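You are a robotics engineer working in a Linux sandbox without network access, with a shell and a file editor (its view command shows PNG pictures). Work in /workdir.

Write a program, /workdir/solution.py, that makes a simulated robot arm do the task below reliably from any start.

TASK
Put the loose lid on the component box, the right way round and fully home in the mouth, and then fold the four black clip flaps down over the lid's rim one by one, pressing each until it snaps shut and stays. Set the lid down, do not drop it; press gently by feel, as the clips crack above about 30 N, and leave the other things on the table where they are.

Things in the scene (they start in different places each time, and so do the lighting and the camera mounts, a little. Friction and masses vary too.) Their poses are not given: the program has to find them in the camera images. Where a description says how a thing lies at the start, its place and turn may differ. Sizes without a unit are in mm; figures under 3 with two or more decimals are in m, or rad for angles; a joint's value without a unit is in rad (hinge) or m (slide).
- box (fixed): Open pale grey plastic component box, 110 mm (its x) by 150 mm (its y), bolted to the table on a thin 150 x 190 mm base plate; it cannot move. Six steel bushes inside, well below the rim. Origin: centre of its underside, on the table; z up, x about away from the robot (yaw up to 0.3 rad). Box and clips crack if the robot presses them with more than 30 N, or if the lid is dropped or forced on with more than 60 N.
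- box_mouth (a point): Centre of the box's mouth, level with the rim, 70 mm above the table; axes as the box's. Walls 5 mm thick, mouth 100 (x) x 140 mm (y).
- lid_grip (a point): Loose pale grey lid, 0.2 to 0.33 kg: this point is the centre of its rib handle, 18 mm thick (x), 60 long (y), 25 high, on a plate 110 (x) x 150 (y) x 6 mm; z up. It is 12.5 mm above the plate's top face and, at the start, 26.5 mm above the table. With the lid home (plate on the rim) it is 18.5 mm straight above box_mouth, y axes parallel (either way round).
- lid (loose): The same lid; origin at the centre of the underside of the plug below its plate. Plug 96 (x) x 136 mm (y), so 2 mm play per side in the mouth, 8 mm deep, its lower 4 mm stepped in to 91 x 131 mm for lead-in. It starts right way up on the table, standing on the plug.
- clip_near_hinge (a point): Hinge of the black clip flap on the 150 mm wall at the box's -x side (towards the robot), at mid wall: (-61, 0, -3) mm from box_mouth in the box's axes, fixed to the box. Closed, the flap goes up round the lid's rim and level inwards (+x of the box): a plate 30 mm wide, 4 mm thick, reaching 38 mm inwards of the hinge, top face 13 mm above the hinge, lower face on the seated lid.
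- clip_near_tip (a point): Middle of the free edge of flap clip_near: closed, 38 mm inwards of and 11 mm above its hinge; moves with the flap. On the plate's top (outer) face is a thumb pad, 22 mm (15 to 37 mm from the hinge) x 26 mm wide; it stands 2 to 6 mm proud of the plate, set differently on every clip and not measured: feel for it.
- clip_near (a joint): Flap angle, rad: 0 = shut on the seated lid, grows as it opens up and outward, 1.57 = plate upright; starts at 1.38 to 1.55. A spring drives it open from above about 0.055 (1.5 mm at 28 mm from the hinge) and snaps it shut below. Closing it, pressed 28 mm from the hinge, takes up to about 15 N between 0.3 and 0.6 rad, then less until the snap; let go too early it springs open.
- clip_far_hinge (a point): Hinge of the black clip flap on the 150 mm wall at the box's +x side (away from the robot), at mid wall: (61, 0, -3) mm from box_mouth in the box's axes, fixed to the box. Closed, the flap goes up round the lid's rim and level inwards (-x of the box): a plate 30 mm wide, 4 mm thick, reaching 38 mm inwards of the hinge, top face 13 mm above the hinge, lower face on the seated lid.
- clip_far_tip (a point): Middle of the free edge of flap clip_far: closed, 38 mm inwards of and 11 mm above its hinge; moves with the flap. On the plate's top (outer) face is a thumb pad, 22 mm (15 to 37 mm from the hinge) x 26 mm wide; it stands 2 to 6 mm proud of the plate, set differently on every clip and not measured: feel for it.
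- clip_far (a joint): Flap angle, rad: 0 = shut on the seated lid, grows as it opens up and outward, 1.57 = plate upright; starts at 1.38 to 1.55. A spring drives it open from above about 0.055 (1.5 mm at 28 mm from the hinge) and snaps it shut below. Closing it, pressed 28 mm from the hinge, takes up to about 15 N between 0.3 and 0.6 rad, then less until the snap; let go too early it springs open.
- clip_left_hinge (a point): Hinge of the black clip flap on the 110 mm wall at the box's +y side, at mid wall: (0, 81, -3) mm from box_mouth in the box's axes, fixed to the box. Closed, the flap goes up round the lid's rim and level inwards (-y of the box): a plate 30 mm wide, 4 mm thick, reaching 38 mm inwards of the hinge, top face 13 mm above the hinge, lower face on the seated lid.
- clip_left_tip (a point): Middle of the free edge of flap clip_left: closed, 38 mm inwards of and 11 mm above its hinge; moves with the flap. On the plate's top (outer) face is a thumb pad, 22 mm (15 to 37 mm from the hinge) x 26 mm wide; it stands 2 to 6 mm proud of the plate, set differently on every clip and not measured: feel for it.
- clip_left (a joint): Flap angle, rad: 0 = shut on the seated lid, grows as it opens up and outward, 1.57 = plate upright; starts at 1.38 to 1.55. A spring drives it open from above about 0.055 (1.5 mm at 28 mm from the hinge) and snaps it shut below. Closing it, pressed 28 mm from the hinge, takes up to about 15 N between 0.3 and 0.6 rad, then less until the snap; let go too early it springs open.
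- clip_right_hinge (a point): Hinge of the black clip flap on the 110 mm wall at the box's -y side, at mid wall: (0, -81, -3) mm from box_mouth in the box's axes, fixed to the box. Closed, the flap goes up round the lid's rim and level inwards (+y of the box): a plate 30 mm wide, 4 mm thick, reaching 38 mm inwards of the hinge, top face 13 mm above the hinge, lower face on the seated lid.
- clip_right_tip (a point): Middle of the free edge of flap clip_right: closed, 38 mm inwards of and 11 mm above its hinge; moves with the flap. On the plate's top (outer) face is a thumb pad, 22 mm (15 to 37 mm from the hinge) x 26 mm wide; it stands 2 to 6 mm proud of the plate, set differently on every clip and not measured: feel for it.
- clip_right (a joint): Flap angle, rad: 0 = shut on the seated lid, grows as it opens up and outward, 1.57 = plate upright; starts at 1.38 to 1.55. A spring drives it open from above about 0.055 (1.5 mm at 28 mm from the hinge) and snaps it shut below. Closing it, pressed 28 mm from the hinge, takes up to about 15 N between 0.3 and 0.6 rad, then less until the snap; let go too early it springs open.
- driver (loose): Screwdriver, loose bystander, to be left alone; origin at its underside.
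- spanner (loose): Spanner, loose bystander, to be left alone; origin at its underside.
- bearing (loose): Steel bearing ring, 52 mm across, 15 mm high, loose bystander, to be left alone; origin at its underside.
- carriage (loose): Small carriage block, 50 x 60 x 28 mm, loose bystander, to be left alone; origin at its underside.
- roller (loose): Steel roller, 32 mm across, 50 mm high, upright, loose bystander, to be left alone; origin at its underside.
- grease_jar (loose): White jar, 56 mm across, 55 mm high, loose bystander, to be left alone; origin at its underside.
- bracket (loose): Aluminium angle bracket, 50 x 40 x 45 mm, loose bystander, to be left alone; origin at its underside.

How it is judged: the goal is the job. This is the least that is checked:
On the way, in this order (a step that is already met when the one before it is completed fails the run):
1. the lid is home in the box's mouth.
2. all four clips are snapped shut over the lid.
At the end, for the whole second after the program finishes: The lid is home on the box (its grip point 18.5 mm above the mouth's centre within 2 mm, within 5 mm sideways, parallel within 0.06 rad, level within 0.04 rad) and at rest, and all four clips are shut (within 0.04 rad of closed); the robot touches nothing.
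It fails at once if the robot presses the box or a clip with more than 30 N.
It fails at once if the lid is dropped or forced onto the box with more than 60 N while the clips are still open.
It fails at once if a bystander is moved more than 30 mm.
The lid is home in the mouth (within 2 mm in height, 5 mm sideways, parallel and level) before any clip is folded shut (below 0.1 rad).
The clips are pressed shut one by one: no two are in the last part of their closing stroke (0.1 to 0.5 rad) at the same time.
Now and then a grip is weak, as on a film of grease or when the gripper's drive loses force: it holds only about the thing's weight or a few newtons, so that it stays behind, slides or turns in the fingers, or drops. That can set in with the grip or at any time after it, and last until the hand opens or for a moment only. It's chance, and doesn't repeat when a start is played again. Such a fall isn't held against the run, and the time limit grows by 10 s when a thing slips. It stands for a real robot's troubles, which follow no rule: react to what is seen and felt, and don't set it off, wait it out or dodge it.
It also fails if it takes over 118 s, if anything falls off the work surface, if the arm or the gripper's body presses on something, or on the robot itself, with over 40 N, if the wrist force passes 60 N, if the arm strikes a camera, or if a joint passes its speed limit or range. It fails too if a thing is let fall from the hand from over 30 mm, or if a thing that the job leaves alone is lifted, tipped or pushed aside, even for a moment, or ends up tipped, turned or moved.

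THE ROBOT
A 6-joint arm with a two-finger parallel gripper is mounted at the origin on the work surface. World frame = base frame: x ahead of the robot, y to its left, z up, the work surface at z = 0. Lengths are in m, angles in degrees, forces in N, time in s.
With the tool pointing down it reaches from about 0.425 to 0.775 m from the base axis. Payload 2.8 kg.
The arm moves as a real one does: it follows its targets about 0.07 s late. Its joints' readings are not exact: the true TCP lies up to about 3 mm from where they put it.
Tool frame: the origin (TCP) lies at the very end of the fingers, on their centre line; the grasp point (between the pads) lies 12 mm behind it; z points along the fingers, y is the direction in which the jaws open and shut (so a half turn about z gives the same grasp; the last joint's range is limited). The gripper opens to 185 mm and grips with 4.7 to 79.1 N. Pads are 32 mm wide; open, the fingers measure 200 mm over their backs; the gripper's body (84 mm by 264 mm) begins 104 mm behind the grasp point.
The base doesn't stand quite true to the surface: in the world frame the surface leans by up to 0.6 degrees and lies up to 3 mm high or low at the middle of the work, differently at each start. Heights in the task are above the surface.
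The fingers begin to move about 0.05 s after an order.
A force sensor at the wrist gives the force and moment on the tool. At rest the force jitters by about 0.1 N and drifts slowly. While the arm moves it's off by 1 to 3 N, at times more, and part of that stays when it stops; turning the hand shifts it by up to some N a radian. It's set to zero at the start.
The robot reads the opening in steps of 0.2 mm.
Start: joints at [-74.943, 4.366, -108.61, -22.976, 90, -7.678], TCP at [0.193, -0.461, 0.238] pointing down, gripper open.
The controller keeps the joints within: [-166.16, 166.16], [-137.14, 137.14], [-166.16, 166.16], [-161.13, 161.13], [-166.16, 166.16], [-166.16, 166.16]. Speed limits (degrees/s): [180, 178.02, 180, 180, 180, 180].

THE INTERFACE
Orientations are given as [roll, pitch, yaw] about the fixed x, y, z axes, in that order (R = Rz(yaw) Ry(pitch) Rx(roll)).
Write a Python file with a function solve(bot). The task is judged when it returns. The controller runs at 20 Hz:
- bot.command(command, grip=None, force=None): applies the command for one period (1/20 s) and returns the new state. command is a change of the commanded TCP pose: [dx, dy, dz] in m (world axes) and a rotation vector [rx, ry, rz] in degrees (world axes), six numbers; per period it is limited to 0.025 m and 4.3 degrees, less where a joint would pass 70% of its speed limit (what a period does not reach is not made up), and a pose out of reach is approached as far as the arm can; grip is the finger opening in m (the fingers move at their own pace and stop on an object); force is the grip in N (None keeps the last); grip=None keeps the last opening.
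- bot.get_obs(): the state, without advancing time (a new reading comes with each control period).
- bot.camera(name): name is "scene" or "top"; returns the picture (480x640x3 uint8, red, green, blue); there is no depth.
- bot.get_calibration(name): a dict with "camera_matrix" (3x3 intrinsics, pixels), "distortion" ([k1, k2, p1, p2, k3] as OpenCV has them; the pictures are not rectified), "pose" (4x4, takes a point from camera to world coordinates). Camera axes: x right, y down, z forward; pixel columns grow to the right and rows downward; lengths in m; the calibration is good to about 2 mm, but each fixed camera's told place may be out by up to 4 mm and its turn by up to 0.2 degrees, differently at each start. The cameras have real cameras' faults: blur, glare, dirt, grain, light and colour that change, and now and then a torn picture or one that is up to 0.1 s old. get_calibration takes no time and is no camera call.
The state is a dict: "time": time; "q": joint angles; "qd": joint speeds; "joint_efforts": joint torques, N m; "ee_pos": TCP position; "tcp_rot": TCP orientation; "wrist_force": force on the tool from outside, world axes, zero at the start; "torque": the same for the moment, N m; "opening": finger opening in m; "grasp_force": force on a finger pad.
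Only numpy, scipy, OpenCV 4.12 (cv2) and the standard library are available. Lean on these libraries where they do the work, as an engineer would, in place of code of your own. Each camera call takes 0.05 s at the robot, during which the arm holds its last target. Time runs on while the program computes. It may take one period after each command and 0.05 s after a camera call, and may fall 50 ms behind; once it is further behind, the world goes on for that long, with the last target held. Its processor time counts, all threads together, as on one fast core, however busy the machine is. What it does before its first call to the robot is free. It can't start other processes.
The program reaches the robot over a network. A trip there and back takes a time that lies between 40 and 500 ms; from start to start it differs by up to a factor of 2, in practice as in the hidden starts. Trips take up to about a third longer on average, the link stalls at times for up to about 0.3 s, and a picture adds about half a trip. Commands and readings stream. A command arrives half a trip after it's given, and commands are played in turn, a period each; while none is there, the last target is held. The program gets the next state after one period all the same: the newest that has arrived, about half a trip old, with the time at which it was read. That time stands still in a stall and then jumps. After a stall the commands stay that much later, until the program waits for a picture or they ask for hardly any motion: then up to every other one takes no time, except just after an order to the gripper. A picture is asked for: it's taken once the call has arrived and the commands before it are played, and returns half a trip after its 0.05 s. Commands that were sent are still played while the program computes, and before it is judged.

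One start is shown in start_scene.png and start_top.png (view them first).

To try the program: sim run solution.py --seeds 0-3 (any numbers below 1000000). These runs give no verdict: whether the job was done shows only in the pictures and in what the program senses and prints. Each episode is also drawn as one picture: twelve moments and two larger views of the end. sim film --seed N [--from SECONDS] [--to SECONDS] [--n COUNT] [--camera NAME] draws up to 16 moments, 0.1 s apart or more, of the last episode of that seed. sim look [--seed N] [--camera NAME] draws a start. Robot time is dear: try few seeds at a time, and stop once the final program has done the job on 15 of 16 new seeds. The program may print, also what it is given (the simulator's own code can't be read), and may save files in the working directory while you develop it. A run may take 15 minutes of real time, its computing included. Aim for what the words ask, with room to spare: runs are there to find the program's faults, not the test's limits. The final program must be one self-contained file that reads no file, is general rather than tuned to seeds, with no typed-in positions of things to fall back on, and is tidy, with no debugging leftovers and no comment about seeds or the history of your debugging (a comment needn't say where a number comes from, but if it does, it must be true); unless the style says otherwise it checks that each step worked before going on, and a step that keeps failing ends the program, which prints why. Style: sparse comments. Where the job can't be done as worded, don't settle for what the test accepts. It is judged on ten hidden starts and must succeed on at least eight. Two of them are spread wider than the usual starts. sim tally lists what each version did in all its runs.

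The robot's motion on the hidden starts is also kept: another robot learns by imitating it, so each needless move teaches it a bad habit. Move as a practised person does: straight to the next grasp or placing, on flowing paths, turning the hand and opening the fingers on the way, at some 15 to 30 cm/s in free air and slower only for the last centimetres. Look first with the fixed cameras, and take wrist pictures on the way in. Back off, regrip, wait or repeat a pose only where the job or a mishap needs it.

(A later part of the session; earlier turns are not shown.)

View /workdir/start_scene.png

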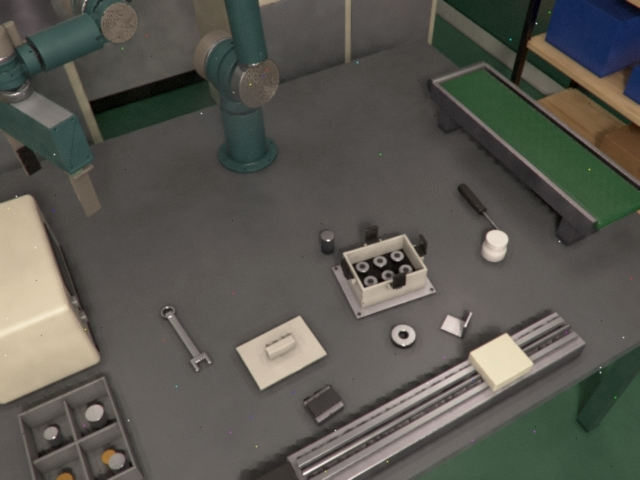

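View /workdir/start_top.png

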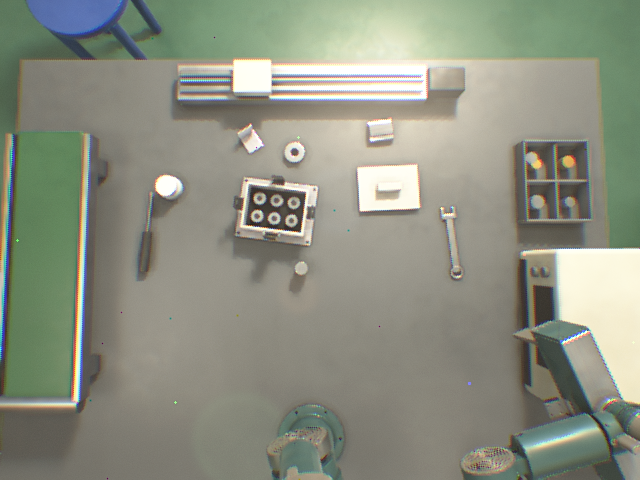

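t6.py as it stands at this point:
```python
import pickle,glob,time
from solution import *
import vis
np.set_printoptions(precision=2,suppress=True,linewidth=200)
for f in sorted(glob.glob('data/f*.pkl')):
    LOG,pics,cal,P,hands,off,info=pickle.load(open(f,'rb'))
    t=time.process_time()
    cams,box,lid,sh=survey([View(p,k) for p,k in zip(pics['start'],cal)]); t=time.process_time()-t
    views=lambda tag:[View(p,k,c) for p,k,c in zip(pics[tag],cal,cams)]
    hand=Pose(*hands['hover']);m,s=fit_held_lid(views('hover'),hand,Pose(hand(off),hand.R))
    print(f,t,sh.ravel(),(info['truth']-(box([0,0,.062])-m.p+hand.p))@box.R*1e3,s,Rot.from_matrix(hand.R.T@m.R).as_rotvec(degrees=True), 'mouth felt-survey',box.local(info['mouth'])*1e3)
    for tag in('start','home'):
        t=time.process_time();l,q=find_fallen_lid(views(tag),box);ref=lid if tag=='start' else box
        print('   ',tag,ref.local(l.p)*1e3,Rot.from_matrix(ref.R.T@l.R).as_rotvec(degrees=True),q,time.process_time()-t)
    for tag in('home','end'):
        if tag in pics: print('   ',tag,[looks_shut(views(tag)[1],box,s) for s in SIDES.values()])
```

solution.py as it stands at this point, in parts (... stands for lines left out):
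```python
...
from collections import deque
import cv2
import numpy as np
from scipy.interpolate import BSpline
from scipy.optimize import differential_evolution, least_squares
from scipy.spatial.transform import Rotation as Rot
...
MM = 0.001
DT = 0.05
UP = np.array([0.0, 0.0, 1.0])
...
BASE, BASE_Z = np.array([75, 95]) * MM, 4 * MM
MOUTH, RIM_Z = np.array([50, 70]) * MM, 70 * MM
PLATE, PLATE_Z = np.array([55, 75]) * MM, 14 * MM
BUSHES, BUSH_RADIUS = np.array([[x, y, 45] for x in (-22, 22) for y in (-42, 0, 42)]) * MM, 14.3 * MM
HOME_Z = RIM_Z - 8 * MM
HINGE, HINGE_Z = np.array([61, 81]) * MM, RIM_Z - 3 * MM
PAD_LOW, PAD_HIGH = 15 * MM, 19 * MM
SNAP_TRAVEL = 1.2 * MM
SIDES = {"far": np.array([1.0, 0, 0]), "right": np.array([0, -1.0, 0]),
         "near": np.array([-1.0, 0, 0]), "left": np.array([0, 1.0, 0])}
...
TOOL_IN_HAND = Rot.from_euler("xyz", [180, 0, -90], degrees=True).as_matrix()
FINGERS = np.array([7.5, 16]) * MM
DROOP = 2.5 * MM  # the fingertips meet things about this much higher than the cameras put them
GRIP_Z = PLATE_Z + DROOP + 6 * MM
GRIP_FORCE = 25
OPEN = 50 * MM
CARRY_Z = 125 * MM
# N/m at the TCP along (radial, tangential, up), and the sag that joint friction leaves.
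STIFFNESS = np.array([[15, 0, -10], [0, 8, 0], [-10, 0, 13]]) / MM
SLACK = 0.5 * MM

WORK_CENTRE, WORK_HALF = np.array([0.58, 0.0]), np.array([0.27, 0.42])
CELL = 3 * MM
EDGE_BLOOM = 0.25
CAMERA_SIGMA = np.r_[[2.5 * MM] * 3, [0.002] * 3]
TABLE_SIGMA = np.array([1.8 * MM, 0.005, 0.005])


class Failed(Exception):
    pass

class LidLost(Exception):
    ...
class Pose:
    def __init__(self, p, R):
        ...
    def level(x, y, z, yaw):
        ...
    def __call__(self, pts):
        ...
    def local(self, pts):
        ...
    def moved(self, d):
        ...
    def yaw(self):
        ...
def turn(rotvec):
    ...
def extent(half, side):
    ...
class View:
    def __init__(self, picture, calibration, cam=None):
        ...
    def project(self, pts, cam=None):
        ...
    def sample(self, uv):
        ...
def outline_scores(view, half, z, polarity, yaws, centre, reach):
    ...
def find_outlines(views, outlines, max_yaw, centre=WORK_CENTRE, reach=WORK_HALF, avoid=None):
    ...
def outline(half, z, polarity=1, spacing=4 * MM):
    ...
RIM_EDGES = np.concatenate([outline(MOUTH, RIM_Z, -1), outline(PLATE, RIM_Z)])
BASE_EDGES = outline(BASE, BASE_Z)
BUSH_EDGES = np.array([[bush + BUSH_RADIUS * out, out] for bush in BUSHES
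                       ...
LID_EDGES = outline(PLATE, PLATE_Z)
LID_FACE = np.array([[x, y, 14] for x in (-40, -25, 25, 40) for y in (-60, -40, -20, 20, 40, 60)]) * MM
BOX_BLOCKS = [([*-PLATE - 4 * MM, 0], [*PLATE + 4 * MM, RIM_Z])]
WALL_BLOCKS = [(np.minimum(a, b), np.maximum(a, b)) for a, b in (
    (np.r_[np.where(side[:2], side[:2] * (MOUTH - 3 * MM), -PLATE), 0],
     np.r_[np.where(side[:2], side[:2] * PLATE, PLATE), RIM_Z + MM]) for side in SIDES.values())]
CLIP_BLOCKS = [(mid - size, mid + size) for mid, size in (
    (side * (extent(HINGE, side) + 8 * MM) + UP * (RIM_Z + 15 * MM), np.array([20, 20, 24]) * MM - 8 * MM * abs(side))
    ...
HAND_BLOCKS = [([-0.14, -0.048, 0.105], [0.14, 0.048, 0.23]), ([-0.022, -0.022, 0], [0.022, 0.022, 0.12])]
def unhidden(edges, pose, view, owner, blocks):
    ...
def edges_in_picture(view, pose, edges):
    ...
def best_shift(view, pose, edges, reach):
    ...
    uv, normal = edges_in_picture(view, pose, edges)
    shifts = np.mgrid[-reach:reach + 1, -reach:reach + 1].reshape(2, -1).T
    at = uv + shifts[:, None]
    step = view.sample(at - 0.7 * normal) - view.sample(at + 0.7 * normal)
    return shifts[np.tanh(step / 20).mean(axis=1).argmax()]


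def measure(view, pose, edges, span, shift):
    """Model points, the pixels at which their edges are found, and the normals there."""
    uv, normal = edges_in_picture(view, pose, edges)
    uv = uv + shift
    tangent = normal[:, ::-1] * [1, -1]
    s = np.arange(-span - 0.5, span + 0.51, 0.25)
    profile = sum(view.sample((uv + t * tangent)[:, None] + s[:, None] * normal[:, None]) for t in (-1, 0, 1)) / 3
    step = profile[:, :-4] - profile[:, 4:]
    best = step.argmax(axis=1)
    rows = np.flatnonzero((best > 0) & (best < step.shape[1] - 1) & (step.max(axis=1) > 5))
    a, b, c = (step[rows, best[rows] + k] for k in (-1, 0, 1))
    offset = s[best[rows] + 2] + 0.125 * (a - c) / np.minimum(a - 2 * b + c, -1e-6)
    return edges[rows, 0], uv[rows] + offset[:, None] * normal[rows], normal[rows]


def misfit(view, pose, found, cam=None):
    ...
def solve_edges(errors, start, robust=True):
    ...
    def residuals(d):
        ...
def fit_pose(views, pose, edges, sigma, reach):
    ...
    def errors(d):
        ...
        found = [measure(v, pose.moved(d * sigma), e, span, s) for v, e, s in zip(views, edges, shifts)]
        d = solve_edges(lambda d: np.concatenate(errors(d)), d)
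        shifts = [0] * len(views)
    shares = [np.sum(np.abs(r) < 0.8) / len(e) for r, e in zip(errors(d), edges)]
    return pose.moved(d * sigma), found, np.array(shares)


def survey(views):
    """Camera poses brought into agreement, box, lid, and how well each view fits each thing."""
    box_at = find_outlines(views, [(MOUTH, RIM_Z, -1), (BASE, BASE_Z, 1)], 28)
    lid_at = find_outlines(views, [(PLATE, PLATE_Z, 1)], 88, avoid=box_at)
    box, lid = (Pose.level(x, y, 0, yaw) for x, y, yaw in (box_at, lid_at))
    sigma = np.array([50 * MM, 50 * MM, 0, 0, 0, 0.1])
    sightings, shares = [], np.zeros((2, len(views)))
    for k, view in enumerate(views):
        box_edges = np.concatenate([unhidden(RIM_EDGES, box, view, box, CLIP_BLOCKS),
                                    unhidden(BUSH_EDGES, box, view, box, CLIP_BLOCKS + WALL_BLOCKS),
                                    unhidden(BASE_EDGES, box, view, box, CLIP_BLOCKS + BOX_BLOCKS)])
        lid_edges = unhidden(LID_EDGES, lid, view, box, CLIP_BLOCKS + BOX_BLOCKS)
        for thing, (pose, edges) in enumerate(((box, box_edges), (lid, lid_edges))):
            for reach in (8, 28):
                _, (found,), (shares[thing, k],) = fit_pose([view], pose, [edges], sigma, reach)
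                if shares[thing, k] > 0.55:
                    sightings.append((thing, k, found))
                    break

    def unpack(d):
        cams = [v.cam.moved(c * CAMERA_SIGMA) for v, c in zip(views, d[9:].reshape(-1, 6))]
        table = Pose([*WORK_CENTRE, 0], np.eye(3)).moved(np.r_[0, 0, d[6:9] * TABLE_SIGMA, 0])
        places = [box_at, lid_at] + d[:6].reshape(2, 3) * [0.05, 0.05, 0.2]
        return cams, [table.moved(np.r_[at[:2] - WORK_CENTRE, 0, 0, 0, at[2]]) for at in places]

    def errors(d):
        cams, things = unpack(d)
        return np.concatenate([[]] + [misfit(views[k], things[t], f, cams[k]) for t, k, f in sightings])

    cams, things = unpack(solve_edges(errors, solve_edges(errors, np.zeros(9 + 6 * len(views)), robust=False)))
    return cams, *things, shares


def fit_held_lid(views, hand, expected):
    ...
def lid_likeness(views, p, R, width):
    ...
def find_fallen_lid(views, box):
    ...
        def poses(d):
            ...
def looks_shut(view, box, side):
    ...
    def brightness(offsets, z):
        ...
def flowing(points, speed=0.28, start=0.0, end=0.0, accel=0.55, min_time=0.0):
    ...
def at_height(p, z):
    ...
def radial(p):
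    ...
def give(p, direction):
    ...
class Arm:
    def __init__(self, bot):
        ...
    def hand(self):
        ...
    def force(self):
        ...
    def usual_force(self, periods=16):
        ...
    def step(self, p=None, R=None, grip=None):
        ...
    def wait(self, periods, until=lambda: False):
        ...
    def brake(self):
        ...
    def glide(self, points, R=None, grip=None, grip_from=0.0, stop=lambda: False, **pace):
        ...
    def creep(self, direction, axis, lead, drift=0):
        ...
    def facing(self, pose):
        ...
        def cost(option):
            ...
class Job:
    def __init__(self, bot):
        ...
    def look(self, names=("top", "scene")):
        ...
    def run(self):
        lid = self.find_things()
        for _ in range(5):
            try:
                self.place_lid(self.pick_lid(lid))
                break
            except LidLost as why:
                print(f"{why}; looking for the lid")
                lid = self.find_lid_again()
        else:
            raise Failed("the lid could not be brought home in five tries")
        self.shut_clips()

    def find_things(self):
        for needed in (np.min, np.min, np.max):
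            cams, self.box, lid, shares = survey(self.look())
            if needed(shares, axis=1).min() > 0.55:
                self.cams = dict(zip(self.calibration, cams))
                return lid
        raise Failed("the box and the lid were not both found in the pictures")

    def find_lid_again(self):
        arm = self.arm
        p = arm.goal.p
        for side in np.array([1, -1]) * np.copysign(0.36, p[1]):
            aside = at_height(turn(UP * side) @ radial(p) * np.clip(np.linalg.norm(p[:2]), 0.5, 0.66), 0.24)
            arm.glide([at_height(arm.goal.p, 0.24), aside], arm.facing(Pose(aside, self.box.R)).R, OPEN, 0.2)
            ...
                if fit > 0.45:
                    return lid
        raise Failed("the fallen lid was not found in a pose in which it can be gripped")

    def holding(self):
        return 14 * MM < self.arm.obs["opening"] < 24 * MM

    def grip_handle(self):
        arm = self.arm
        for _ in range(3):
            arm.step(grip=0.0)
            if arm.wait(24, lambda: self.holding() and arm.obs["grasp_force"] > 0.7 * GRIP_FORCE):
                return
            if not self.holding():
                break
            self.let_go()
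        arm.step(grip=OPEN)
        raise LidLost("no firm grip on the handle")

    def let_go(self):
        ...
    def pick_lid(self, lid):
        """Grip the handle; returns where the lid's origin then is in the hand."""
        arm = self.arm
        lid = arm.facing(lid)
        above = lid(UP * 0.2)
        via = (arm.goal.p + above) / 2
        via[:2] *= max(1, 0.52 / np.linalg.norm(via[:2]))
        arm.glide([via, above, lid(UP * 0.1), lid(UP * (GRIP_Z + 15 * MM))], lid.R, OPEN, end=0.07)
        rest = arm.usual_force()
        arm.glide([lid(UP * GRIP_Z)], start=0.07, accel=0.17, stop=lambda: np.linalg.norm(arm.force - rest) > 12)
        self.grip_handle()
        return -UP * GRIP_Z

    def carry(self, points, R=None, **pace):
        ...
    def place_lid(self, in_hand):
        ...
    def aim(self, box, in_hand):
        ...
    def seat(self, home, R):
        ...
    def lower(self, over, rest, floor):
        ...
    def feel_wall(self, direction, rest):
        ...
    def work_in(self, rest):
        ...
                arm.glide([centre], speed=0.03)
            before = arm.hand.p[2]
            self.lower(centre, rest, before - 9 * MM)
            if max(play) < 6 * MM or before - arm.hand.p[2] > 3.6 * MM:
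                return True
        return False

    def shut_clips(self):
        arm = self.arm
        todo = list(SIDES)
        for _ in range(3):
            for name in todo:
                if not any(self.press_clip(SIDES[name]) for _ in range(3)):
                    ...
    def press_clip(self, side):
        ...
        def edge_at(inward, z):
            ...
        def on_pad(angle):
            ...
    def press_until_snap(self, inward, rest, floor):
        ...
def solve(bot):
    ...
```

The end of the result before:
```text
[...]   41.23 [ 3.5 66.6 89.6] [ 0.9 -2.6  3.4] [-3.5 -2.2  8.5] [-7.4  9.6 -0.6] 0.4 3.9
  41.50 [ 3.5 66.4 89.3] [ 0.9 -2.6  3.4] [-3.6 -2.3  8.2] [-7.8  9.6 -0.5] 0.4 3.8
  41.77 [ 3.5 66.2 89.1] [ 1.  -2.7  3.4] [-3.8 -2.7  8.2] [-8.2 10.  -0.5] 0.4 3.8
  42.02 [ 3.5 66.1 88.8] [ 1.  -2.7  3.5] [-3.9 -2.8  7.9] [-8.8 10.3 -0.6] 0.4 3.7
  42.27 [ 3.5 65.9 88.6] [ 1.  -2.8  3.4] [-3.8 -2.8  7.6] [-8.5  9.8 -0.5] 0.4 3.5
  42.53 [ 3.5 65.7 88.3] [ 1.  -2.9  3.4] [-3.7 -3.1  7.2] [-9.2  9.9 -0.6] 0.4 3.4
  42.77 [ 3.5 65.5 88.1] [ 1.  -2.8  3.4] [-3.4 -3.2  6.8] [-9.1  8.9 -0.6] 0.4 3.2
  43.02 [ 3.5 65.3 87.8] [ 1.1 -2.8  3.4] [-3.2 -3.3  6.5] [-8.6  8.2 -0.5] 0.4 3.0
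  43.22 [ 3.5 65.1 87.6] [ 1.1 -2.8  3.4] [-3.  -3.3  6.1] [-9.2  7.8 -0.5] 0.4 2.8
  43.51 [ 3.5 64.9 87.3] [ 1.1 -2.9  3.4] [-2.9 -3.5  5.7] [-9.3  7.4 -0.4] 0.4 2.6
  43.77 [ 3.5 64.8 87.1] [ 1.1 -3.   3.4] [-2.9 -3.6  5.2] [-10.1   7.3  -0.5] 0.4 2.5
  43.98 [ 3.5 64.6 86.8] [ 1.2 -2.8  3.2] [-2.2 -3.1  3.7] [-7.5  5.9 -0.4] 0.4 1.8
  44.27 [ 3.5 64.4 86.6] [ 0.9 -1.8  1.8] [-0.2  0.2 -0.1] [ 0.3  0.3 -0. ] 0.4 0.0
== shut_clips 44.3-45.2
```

```bash
cd /workdir; cat > t11.py <<'E'
import pickle,glob,itertools
from solution import *
np.set_printoptions(precision=1,suppress=True,linewidth=200)
A=[]
for f in sorted(glob.glob('data/r*.pkl')):
    log,pics,cal,cams,box=pickle.load(open(f,'rb')); box=Pose(*box)
    G=[(t,list(g)) for t,g in itertools.groupby(log,lambda l:l[0])]
    out=[];ex=[];k=0
    for i,(t,g) in enumerate(G):
        if t=='press_clip' and k<4:
            s=list(SIDES.values())[k];k+=1
            g2=g[30:]+G[i+1][1]
            dx=box.local(g[-1][1])[0] if not s[0] else None
            j=next(j for j,l in enumerate(g2) if l[2]['grasp_force']>.2)
            p=box.local((g2[j][2]['ee_pos']+g2[j-1][2]['ee_pos'])/2)
            out.append((extent(HINGE+FINGERS,s)-p@s)*1e3); ex.append(max(l[2]['grasp_force'] for l in g2[:-8]))
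            if dx is not None: x0=dx*1e3
    if len(out)==4:
        out[0]+=x0;out[2]-=x0;print(f,round(box.p[1]*1e3),np.array(out),np.array(ex),'x0 %.1f'%x0);A.append(out+ex)
print(np.mean(A,0),np.std(A,0))
log,pics,cal,cams,box=pickle.load(open('data/r45545.pkl','rb'))
V=[View(im,cal[n],Pose(*cams[n])) for t,n,im,o in pics[2:4]];o=pics[3][3]
hand=Pose(o['ee_pos'],Rot.from_euler('xyz',o['tcp_rot'],degrees=True).as_matrix()@TOOL_IN_HAND.T)
lid,sh=fit_held_lid(V,hand,Pose(hand(-UP*GRIP_Z),hand.R));print(sh,hand.local(lid.p)*1e3)
row=[]
for v in V:
    E=unhidden(LID_EDGES,lid,v,hand,HAND_BLOCKS);seen=measure(v,lid,E,1.25,0)
    c=v.project(lid.p);S=8
    im=cv2.cvtColor(cv2.resize(cv2.getRectSubPix(v.grey,(110,110),tuple(np.round(c)+.5)),None,fx=S,fy=S,interpolation=cv2.INTER_CUBIC).clip(0,255).astype('u1'),cv2.COLOR_GRAY2BGR)
    for u,col in((v.project(lid(E[:,0])),(0,200,0)),(seen[1],(0,0,255))):
        for w in u: cv2.circle(im,tuple(np.round((w-np.round(c)+54.5)*S-.5).astype(int)),2,col,-1)
    row.append(im)
cv2.imwrite('z.png',np.hstack(row))
E
python3 t11.py
```

View /workdir/z.png

```text
data/r45545.pkl -237 [-15.4 -22.1 -16.7  -9.7] [5.4 2.  2.1 3.9] x0 1.8
data/r47880.pkl -211 [-13.8 -16.2 -14.9 -15.6] [2.2 2.6 2.2 2.6] x0 4.3
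data/r50588.pkl 138 [-15.2 -18.3 -13.1 -11.8] [1.9 1.9 2.5 3.1] x0 2.4
data/r51481.pkl -211 [-13.4 -20.2 -16.2 -13.2] [2.1 1.9 2.1 4.1] x0 3.3
data/r51809.pkl 119 [-12.3 -19.1 -19.1 -13.8] [1.9 2.  2.3 3.4] x0 2.8
data/r52015.pkl -188 [-14.5 -17.1 -15.6 -14.6] [2.9 2.9 2.3 3. ] x0 3.4
data/r52043.pkl -106 [-12.8 -21.7 -15.  -11.4] [2.1 2.2 2.3 2.9] x0 4.5
data/r53326.pkl 277 [-16.2 -22.8 -16.2  -9. ] [1.9 2.1 2.1 2.8] x0 3.7
data/r53857.pkl 212 [-16.5 -18.6 -18.8 -10.5] [2.1 2.7 3.3 2.4] x0 3.7
data/r54204.pkl 124 [-18.3 -19.2 -17.  -13.2] [2.6 4.4 5.6 2.4] x0 6.6
data/r54452.pkl 208 [-15.5 -20.5 -17.9  -9.3] [2.1 3.  2.3 3. ] x0 1.2
data/r55911.pkl 100 [-15.9 -16.3 -14.4 -15.2] [2.2 2.  2.2 2.7] x0 0.8
data/r58755.pkl 178 [-11.4 -13.2 -14.4 -16. ] [1.9 2.3 2.6 2.1] x0 7.9
data/r59648.pkl 124 [-17.6 -18.7 -18.9  -8.4] [2.1 2.2 4.  2.9] x0 1.8
data/r59663.pkl 124 [-18.2 -19.3 -18.   -8.8] [2.  2.  2.3 2.9] x0 1.4
data/r61269.pkl -166 [-14.5 -22.3 -17.2  -4.3] [2.1 1.8 3.5 4.8] x0 2.4
data/r61522.pkl -78 [-14.1 -22.2 -15.3 -10.5] [1.9 2.6 2.  4.7] x0 3.5
[-15.  -19.3 -16.4 -11.5   2.3   2.4   2.7   3.2] [1.9 2.5 1.7 3.  0.8 0.6 0.9 0.8]
[0.6 1. ] [ -1.5   2.4 -29.6]
```

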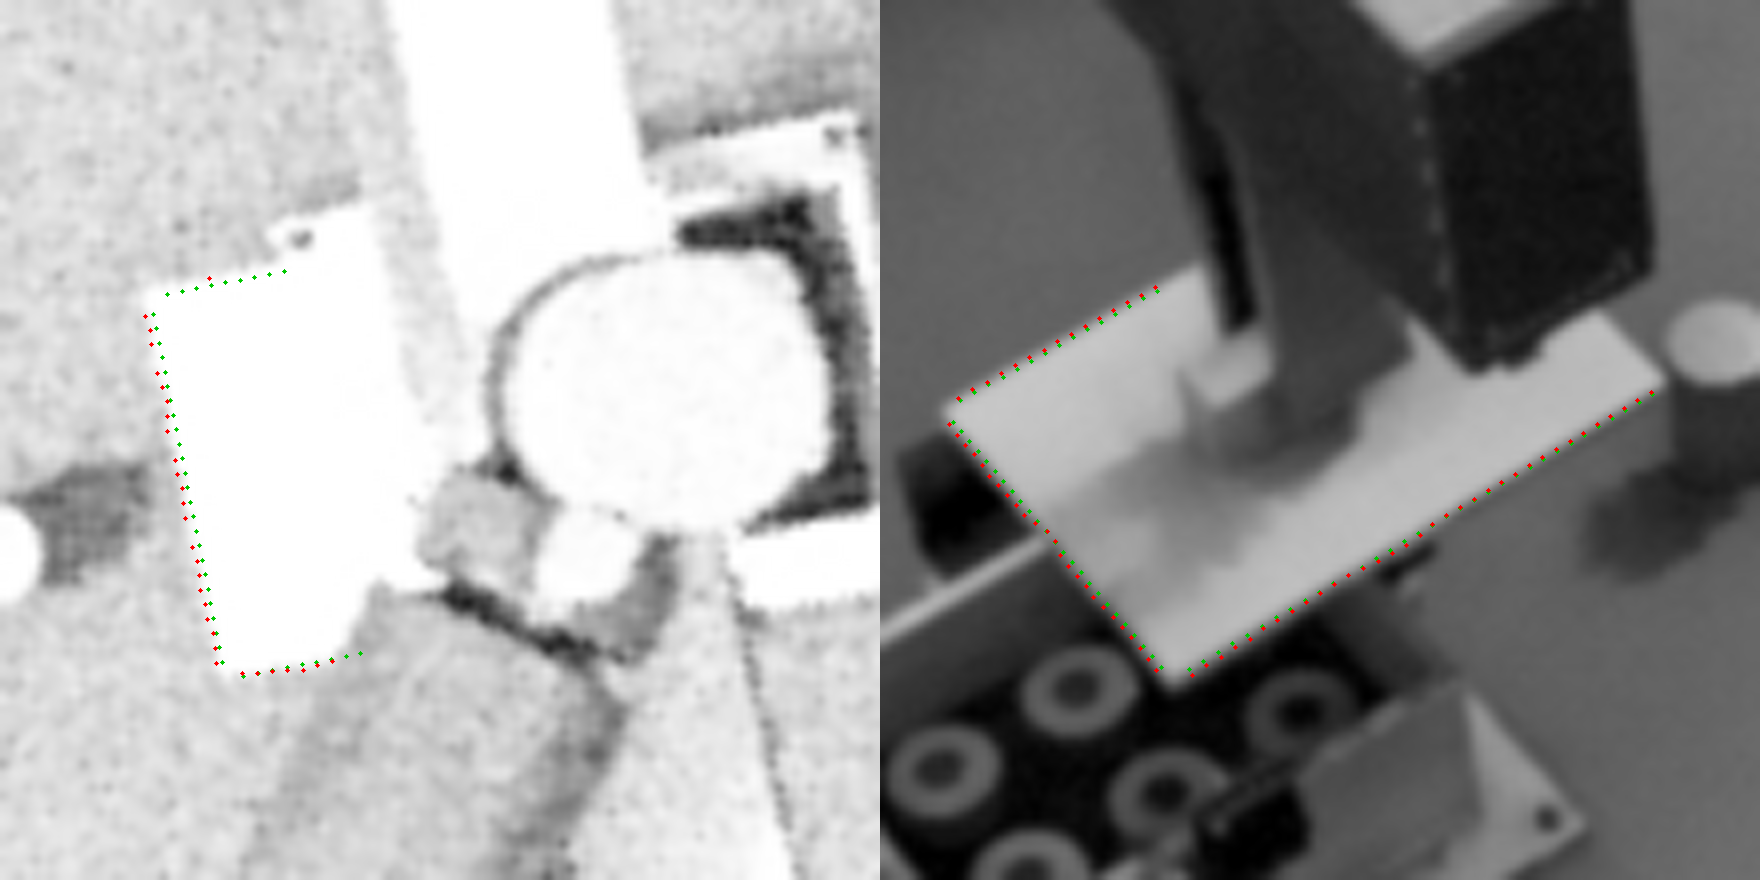

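```bash
cd /workdir; cp solution.py old_solution.py; python3 - <<'E'
s=open('solution.py').read()
def rep(a,b):
    global s
    assert a in s,a
    s=s.replace(a,b)
a=s.index('def measure(');b=s.index('def survey(')
s=s[:a]+'''def measure(view, pose, edges, span, shift, bloom):
    """Model points, the pixels at which their edges are found, and the normals there."""
    uv, normal = edges_in_picture(view, pose, edges)
    uv = uv + shift + bloom * normal
    tangent = normal[:, ::-1] * [1, -1]
    s = np.arange(-span - 0.5, span + 0.51, 0.25)
    profile = sum(view.sample((uv + t * tangent)[:, None] + s[:, None] * normal[:, None]) for t in (-1, 0, 1)) / 3
    step = profile[:, :-4] - profile[:, 4:]
    best = step.argmax(axis=1)
    rows = np.flatnonzero((best > 0) & (best < step.shape[1] - 1) & (step.max(axis=1) > 5))
    a, b, c = (step[rows, best[rows] + k] for k in (-1, 0, 1))
    offset = s[best[rows] + 2] + 0.125 * (a - c) / np.minimum(a - 2 * b + c, -1e-6)
    return edges[rows, 0], uv[rows] + offset[:, None] * normal[rows], normal[rows]


def misfit(view, pose, found, cam=None):
    pts, uv, normal = found
    return np.sum((uv - view.project(pose(pts), cam)) * normal, axis=1)


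def bloom(d):
    """Pixels by which bright things look larger, more so when overexposed; d is fitted."""
    return 0.25 + 0.35 * d


def solve_edges(errors, start, scale):
    """Minimise pixel errors (Cauchy loss) under a unit Gaussian prior on the parameters."""
    def residuals(d):
        r = np.concatenate([[], *errors(d)])
        return np.r_[scale * np.sign(r) * np.sqrt(np.log1p((r / scale) ** 2)), d]
    return least_squares(residuals, start, method="lm", ftol=1e-3).x


def fit_pose(views, pose, edges, sigma, reach):
    """Lay a model on its edges: the pose, the edges found, and each view's share that fits."""
    shifts = [best_shift(v, pose, e, reach) for v, e in zip(views, edges)]
    d = np.zeros(6 + len(views))

    def errors(d):
        at = pose.moved(d[:6] * sigma)
        return [misfit(v, at, f) - b for v, f, b in zip(views, found, bloom(d[6:]))]

    for span, scale in ((3, 1.2), (2, 0.7), (1.25, 0.5)):
        found = [measure(v, pose.moved(d[:6] * sigma), e, span, s, b)
                 for v, e, s, b in zip(views, edges, shifts, bloom(d[6:]))]
        d = solve_edges(errors, d, scale)
        shifts = [0] * len(views)
    shares = [np.sum(np.abs(r) < 0.8) / len(e) for r, e in zip(errors(d), edges)]
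    return pose.moved(d[:6] * sigma), found, np.array(shares)


'''+s[b:]
rep("d[9:].reshape(-1, 6)","d[9:21].reshape(2, 6)")
rep('''        return np.concatenate([[]] + [misfit(views[k], things[t], f, cams[k]) for t, k, f in sightings])

    cams, things = unpack(solve_edges(errors, solve_edges(errors, np.zeros(9 + 6 * len(views)), robust=False)))
''','''        return [misfit(views[k], things[t], f, cams[k]) - b for (t, k, f), b in zip(sightings, bloom(d[21:]))]

    rough = solve_edges(errors, np.zeros(21 + len(sightings)), 20)
    cams, things = unpack(solve_edges(errors, rough, 0.5))
''')
rep("EDGE_BLOOM = 0.25\n","")
open('solution.py','w').write(s)
E
cat > t12.py <<'E'
import pickle,glob,itertools,time
from solution import *
np.set_printoptions(precision=1,suppress=True,linewidth=220)
A=[];H=[]
def hp(o): return Pose(o['ee_pos'],Rot.from_euler('xyz',o['tcp_rot'],degrees=True).as_matrix()@TOOL_IN_HAND.T)
for f in sorted(glob.glob('data/r*.pkl')):
    log,pics,cal,_,_=pickle.load(open(f,'rb'))
    G=[(t,list(g)) for t,g in itertools.groupby(log,lambda l:l[0])];T=[t for t,g in G]
    if 'shut_clips' not in T: continue
    t0=time.process_time();cams,box,lid,sh=survey([View(p[2],cal[p[1]]) for p in pics[:2]]);t0=time.process_time()-t0
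    out=[];zs=[];k=0
    for i,(t,g) in enumerate(G):
        if t=='press_clip' and k<4:
            s=list(SIDES.values())[k];k+=1
            g2=g[30:]+G[i+1][1]
            j=next(j for j,l in enumerate(g2) if l[2]['grasp_force']>.2)
            out.append(box.local((g2[j][2]['ee_pos']+g2[j-1][2]['ee_pos'])/2)*1e3)
            zs.append(min(box.local(l[2]['ee_pos'])[2] for l in G[i+1][1]+G[i+2][1][:10])*1e3-84)
    off=[(out[0][0]+out[2][0])/2,(out[1][1]+out[3][1])/2,np.mean(zs)];A.append(off)
    P=[p for p in pics if p[0]=='aim'][-2:];hand=hp(P[1][3]);V=[View(p[2],cal[p[1]],c) for p,c in zip(P,cams)]
    m,s=fit_held_lid(V,hand,Pose(hand(-UP*.021),hand.R))
    seat=G[len(T)-1-T[::-1].index('let_go')][1][-1][2]['ee_pos']
    grip=G[T.index('grip_handle')][1][-1][2]['ee_pos']
    pred=box(UP*HOME_Z+m.local(hand.p))
    e=(seat-pred)@box.R*1e3; nom=(box.local(seat)[2]-.062-lid.local(grip)[2])*1e3
    print(f[5:],round(box.p[1]*1e3),'boxz %.1f lidz %.1f'%(box.p[2]*1e3,lid.p[2]*1e3),'off',np.array(off),'seat-pred',e,'nominal %.1f'%nom,'tilt %.1f'%Rot.from_matrix(hand.R.T@m.R).as_rotvec(degrees=True)[0],s*100,'re' if 'find_lid_again' in T else '','%.2f'%t0)
print(np.mean(A,0),np.std(A,0))
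E
python3 t12.py; python3 t6.py | grep -v False
```

```text
r45545.pkl -237 boxz -1.0 lidz -0.7 off [ 1.  -6.3  4.2] seat-pred [ 1.2 -3.5  1.5] nominal 5.8 tilt 0.4 [ 95.3 100. ]  0.71
r47880.pkl -210 boxz -2.0 lidz -1.1 off [ 4.  -0.5  2.6] seat-pred [ 7.  -0.1 -4.3] nominal -4.4 tilt -0.2 [100.   97.7] re 0.72
r50588.pkl 137 boxz -0.3 lidz -2.4 off [ 3.2 -2.6  1.4] seat-pred [-0.1  1.1 -1.4] nominal -1.4 tilt 0.0 [100.  97.]  0.68
r51481.pkl -211 boxz -0.4 lidz -1.4 off [ 1.7 -3.6  3.7] seat-pred [ 4.4 -2.5 -1.4] nominal 3.5 tilt 4.4 [97.4 70.9]  0.74
r51809.pkl 119 boxz 0.1 lidz -1.0 off [-0.9 -2.5  1.6] seat-pred [ 0.5  0.8 -2.7] nominal -0.4 tilt -0.1 [90.3 92.5] re 0.77
r52015.pkl -188 boxz -2.6 lidz -2.6 off [ 2.7 -1.2  0.4] seat-pred [ 5.5 -3.8 -2.6] nominal -0.6 tilt -0.2 [100. 100.]  0.74
r52043.pkl -106 boxz -1.6 lidz -2.9 off [ 3.5 -5.   3.9] seat-pred [ 1.   0.4 -2.1] nominal 1.1 tilt -0.1 [96.7 87.2] re 0.79
r53326.pkl 277 boxz -0.9 lidz -4.3 off [ 3.1 -6.8  1.7] seat-pred [ 0.1  1.1 -1.8] nominal -1.1 tilt -0.7 [87.2 96.1] re 0.81
r53857.pkl 212 boxz 1.6 lidz -1.2 off [ 2.9 -4.1  3.5] seat-pred [ 0.4 -0.1  0. ] nominal -1.0 tilt 0.4 [91.1 89. ]  0.67
r54204.pkl 124 boxz -0.1 lidz -1.0 off [ 7.  -2.8  4.5] seat-pred [12.1  2.  -0.4] nominal -1.6 tilt 0.1 [100.   88.7]  0.69
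r54452.pkl 207 boxz 0.4 lidz -1.9 off [-0.6 -5.4  1.5] seat-pred [-0.2  0.7 -0.8] nominal -0.4 tilt 0.3 [100. 100.]  0.66
r55911.pkl 100 boxz -2.1 lidz -2.5 off [ 1.8 -0.5  2.6] seat-pred [ 1.1  0.6 -1.1] nominal -0.6 tilt -0.2 [ 95. 100.]  0.74
r58755.pkl 179 boxz -2.2 lidz -2.0 off [6.8 1.2 0.3] seat-pred [ 0.4  0.4 -0.2] nominal -1.7 tilt -0.1 [ 97.7 100. ] re 0.73
r59648.pkl 123 boxz -0.6 lidz -2.3 off [ 0.5 -4.9  3.5] seat-pred [ 0.3  0.7 -0.6] nominal -0.7 tilt -0.1 [100.   73.6]  0.69
r59663.pkl 123 boxz -0.6 lidz -2.3 off [ 1.1 -5.1  3.9] seat-pred [-0.   0.9 -2. ] nominal -0.5 tilt 0.1 [100.  66.]  0.66
r61269.pkl -166 boxz -3.3 lidz -1.5 off [ 0.6 -8.7  3. ] seat-pred [ 3.7 -0.6 -1.8] nominal 0.7 tilt -0.5 [80.5 96.8]  0.65
r61522.pkl -78 boxz -0.6 lidz -1.5 off [ 3.1 -6.1  2.8] seat-pred [ 0.4  0.  -2. ] nominal 0.3 tilt 0.2 [81.7 93.8] re 0.75
[ 2.4 -3.8  2.6] [2.1 2.5 1.3]
data/f520.pkl 0.8333804499999999 [0.94 0.99 1.   1.  ] [-0.21  0.55 -2.3 ] [1. 1.] [0.09 0.02 0.29] mouth felt-survey [ 1.9  -1.69 69.96]
    start [-0.1   0.03 -0.11] [0.07 0.25 0.01] 0.9791729152202606 0.5671526150000001
    home [ 2.09 -2.46 61.79] [-0.19 -1.2   0.08] 0.699580206709393 1.8440015830000003
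    end [np.True_, np.True_, np.True_, np.True_]
data/f538.pkl 0.7704399479999999 [0.87 0.92 1.   1.  ] [-0.13 -0.15  0.1 ] [1.   0.85] [ 0.25 -0.01  0.07] mouth felt-survey [ 3.46 -0.27 70.31]
    start [-0.09  0.01 -0.11] [ 0.06  0.2  -0.01] 0.9693054556846619 0.6870415940000001
    home [ 2.57  0.68 61.86] [-0.23  0.23 -0.02] 0.6192979658559217 1.8065959629999995
data/f544.pkl 0.7581060140000009 [0.88 0.99 1.   1.  ] [ 0.49 -0.05 -0.5 ] [1. 1.] [0.34 0.   0.14] mouth felt-survey [ 0.89  0.75 69.39]
    start [-0.07 -0.03 -0.28] [-0.34 -0.15  0.05] 0.975296676158905 0.6107946919999989
    home [ 7.95 -3.64 68.49] [ 1.02 -1.56 -0.59] 0.5068113263380729 1.7636581639999989
data/f612.pkl 0.9775476800000007 [0.92 1.   1.   1.  ] [-0.89  0.85 -1.79] [0.8  0.92] [ 0.59 -0.02  0.18] mouth felt-survey [ 0.88 -0.73 70.91]
    start [-0.05  0.07 -0.16] [-0.02 -0.04  0.  ] 0.9494863450527191 0.8655670000000004
    home [ 2.02 -1.08 69.51] [-10.42  -0.17  -0.25] 0.4554829615152488 2.399601305999999
```

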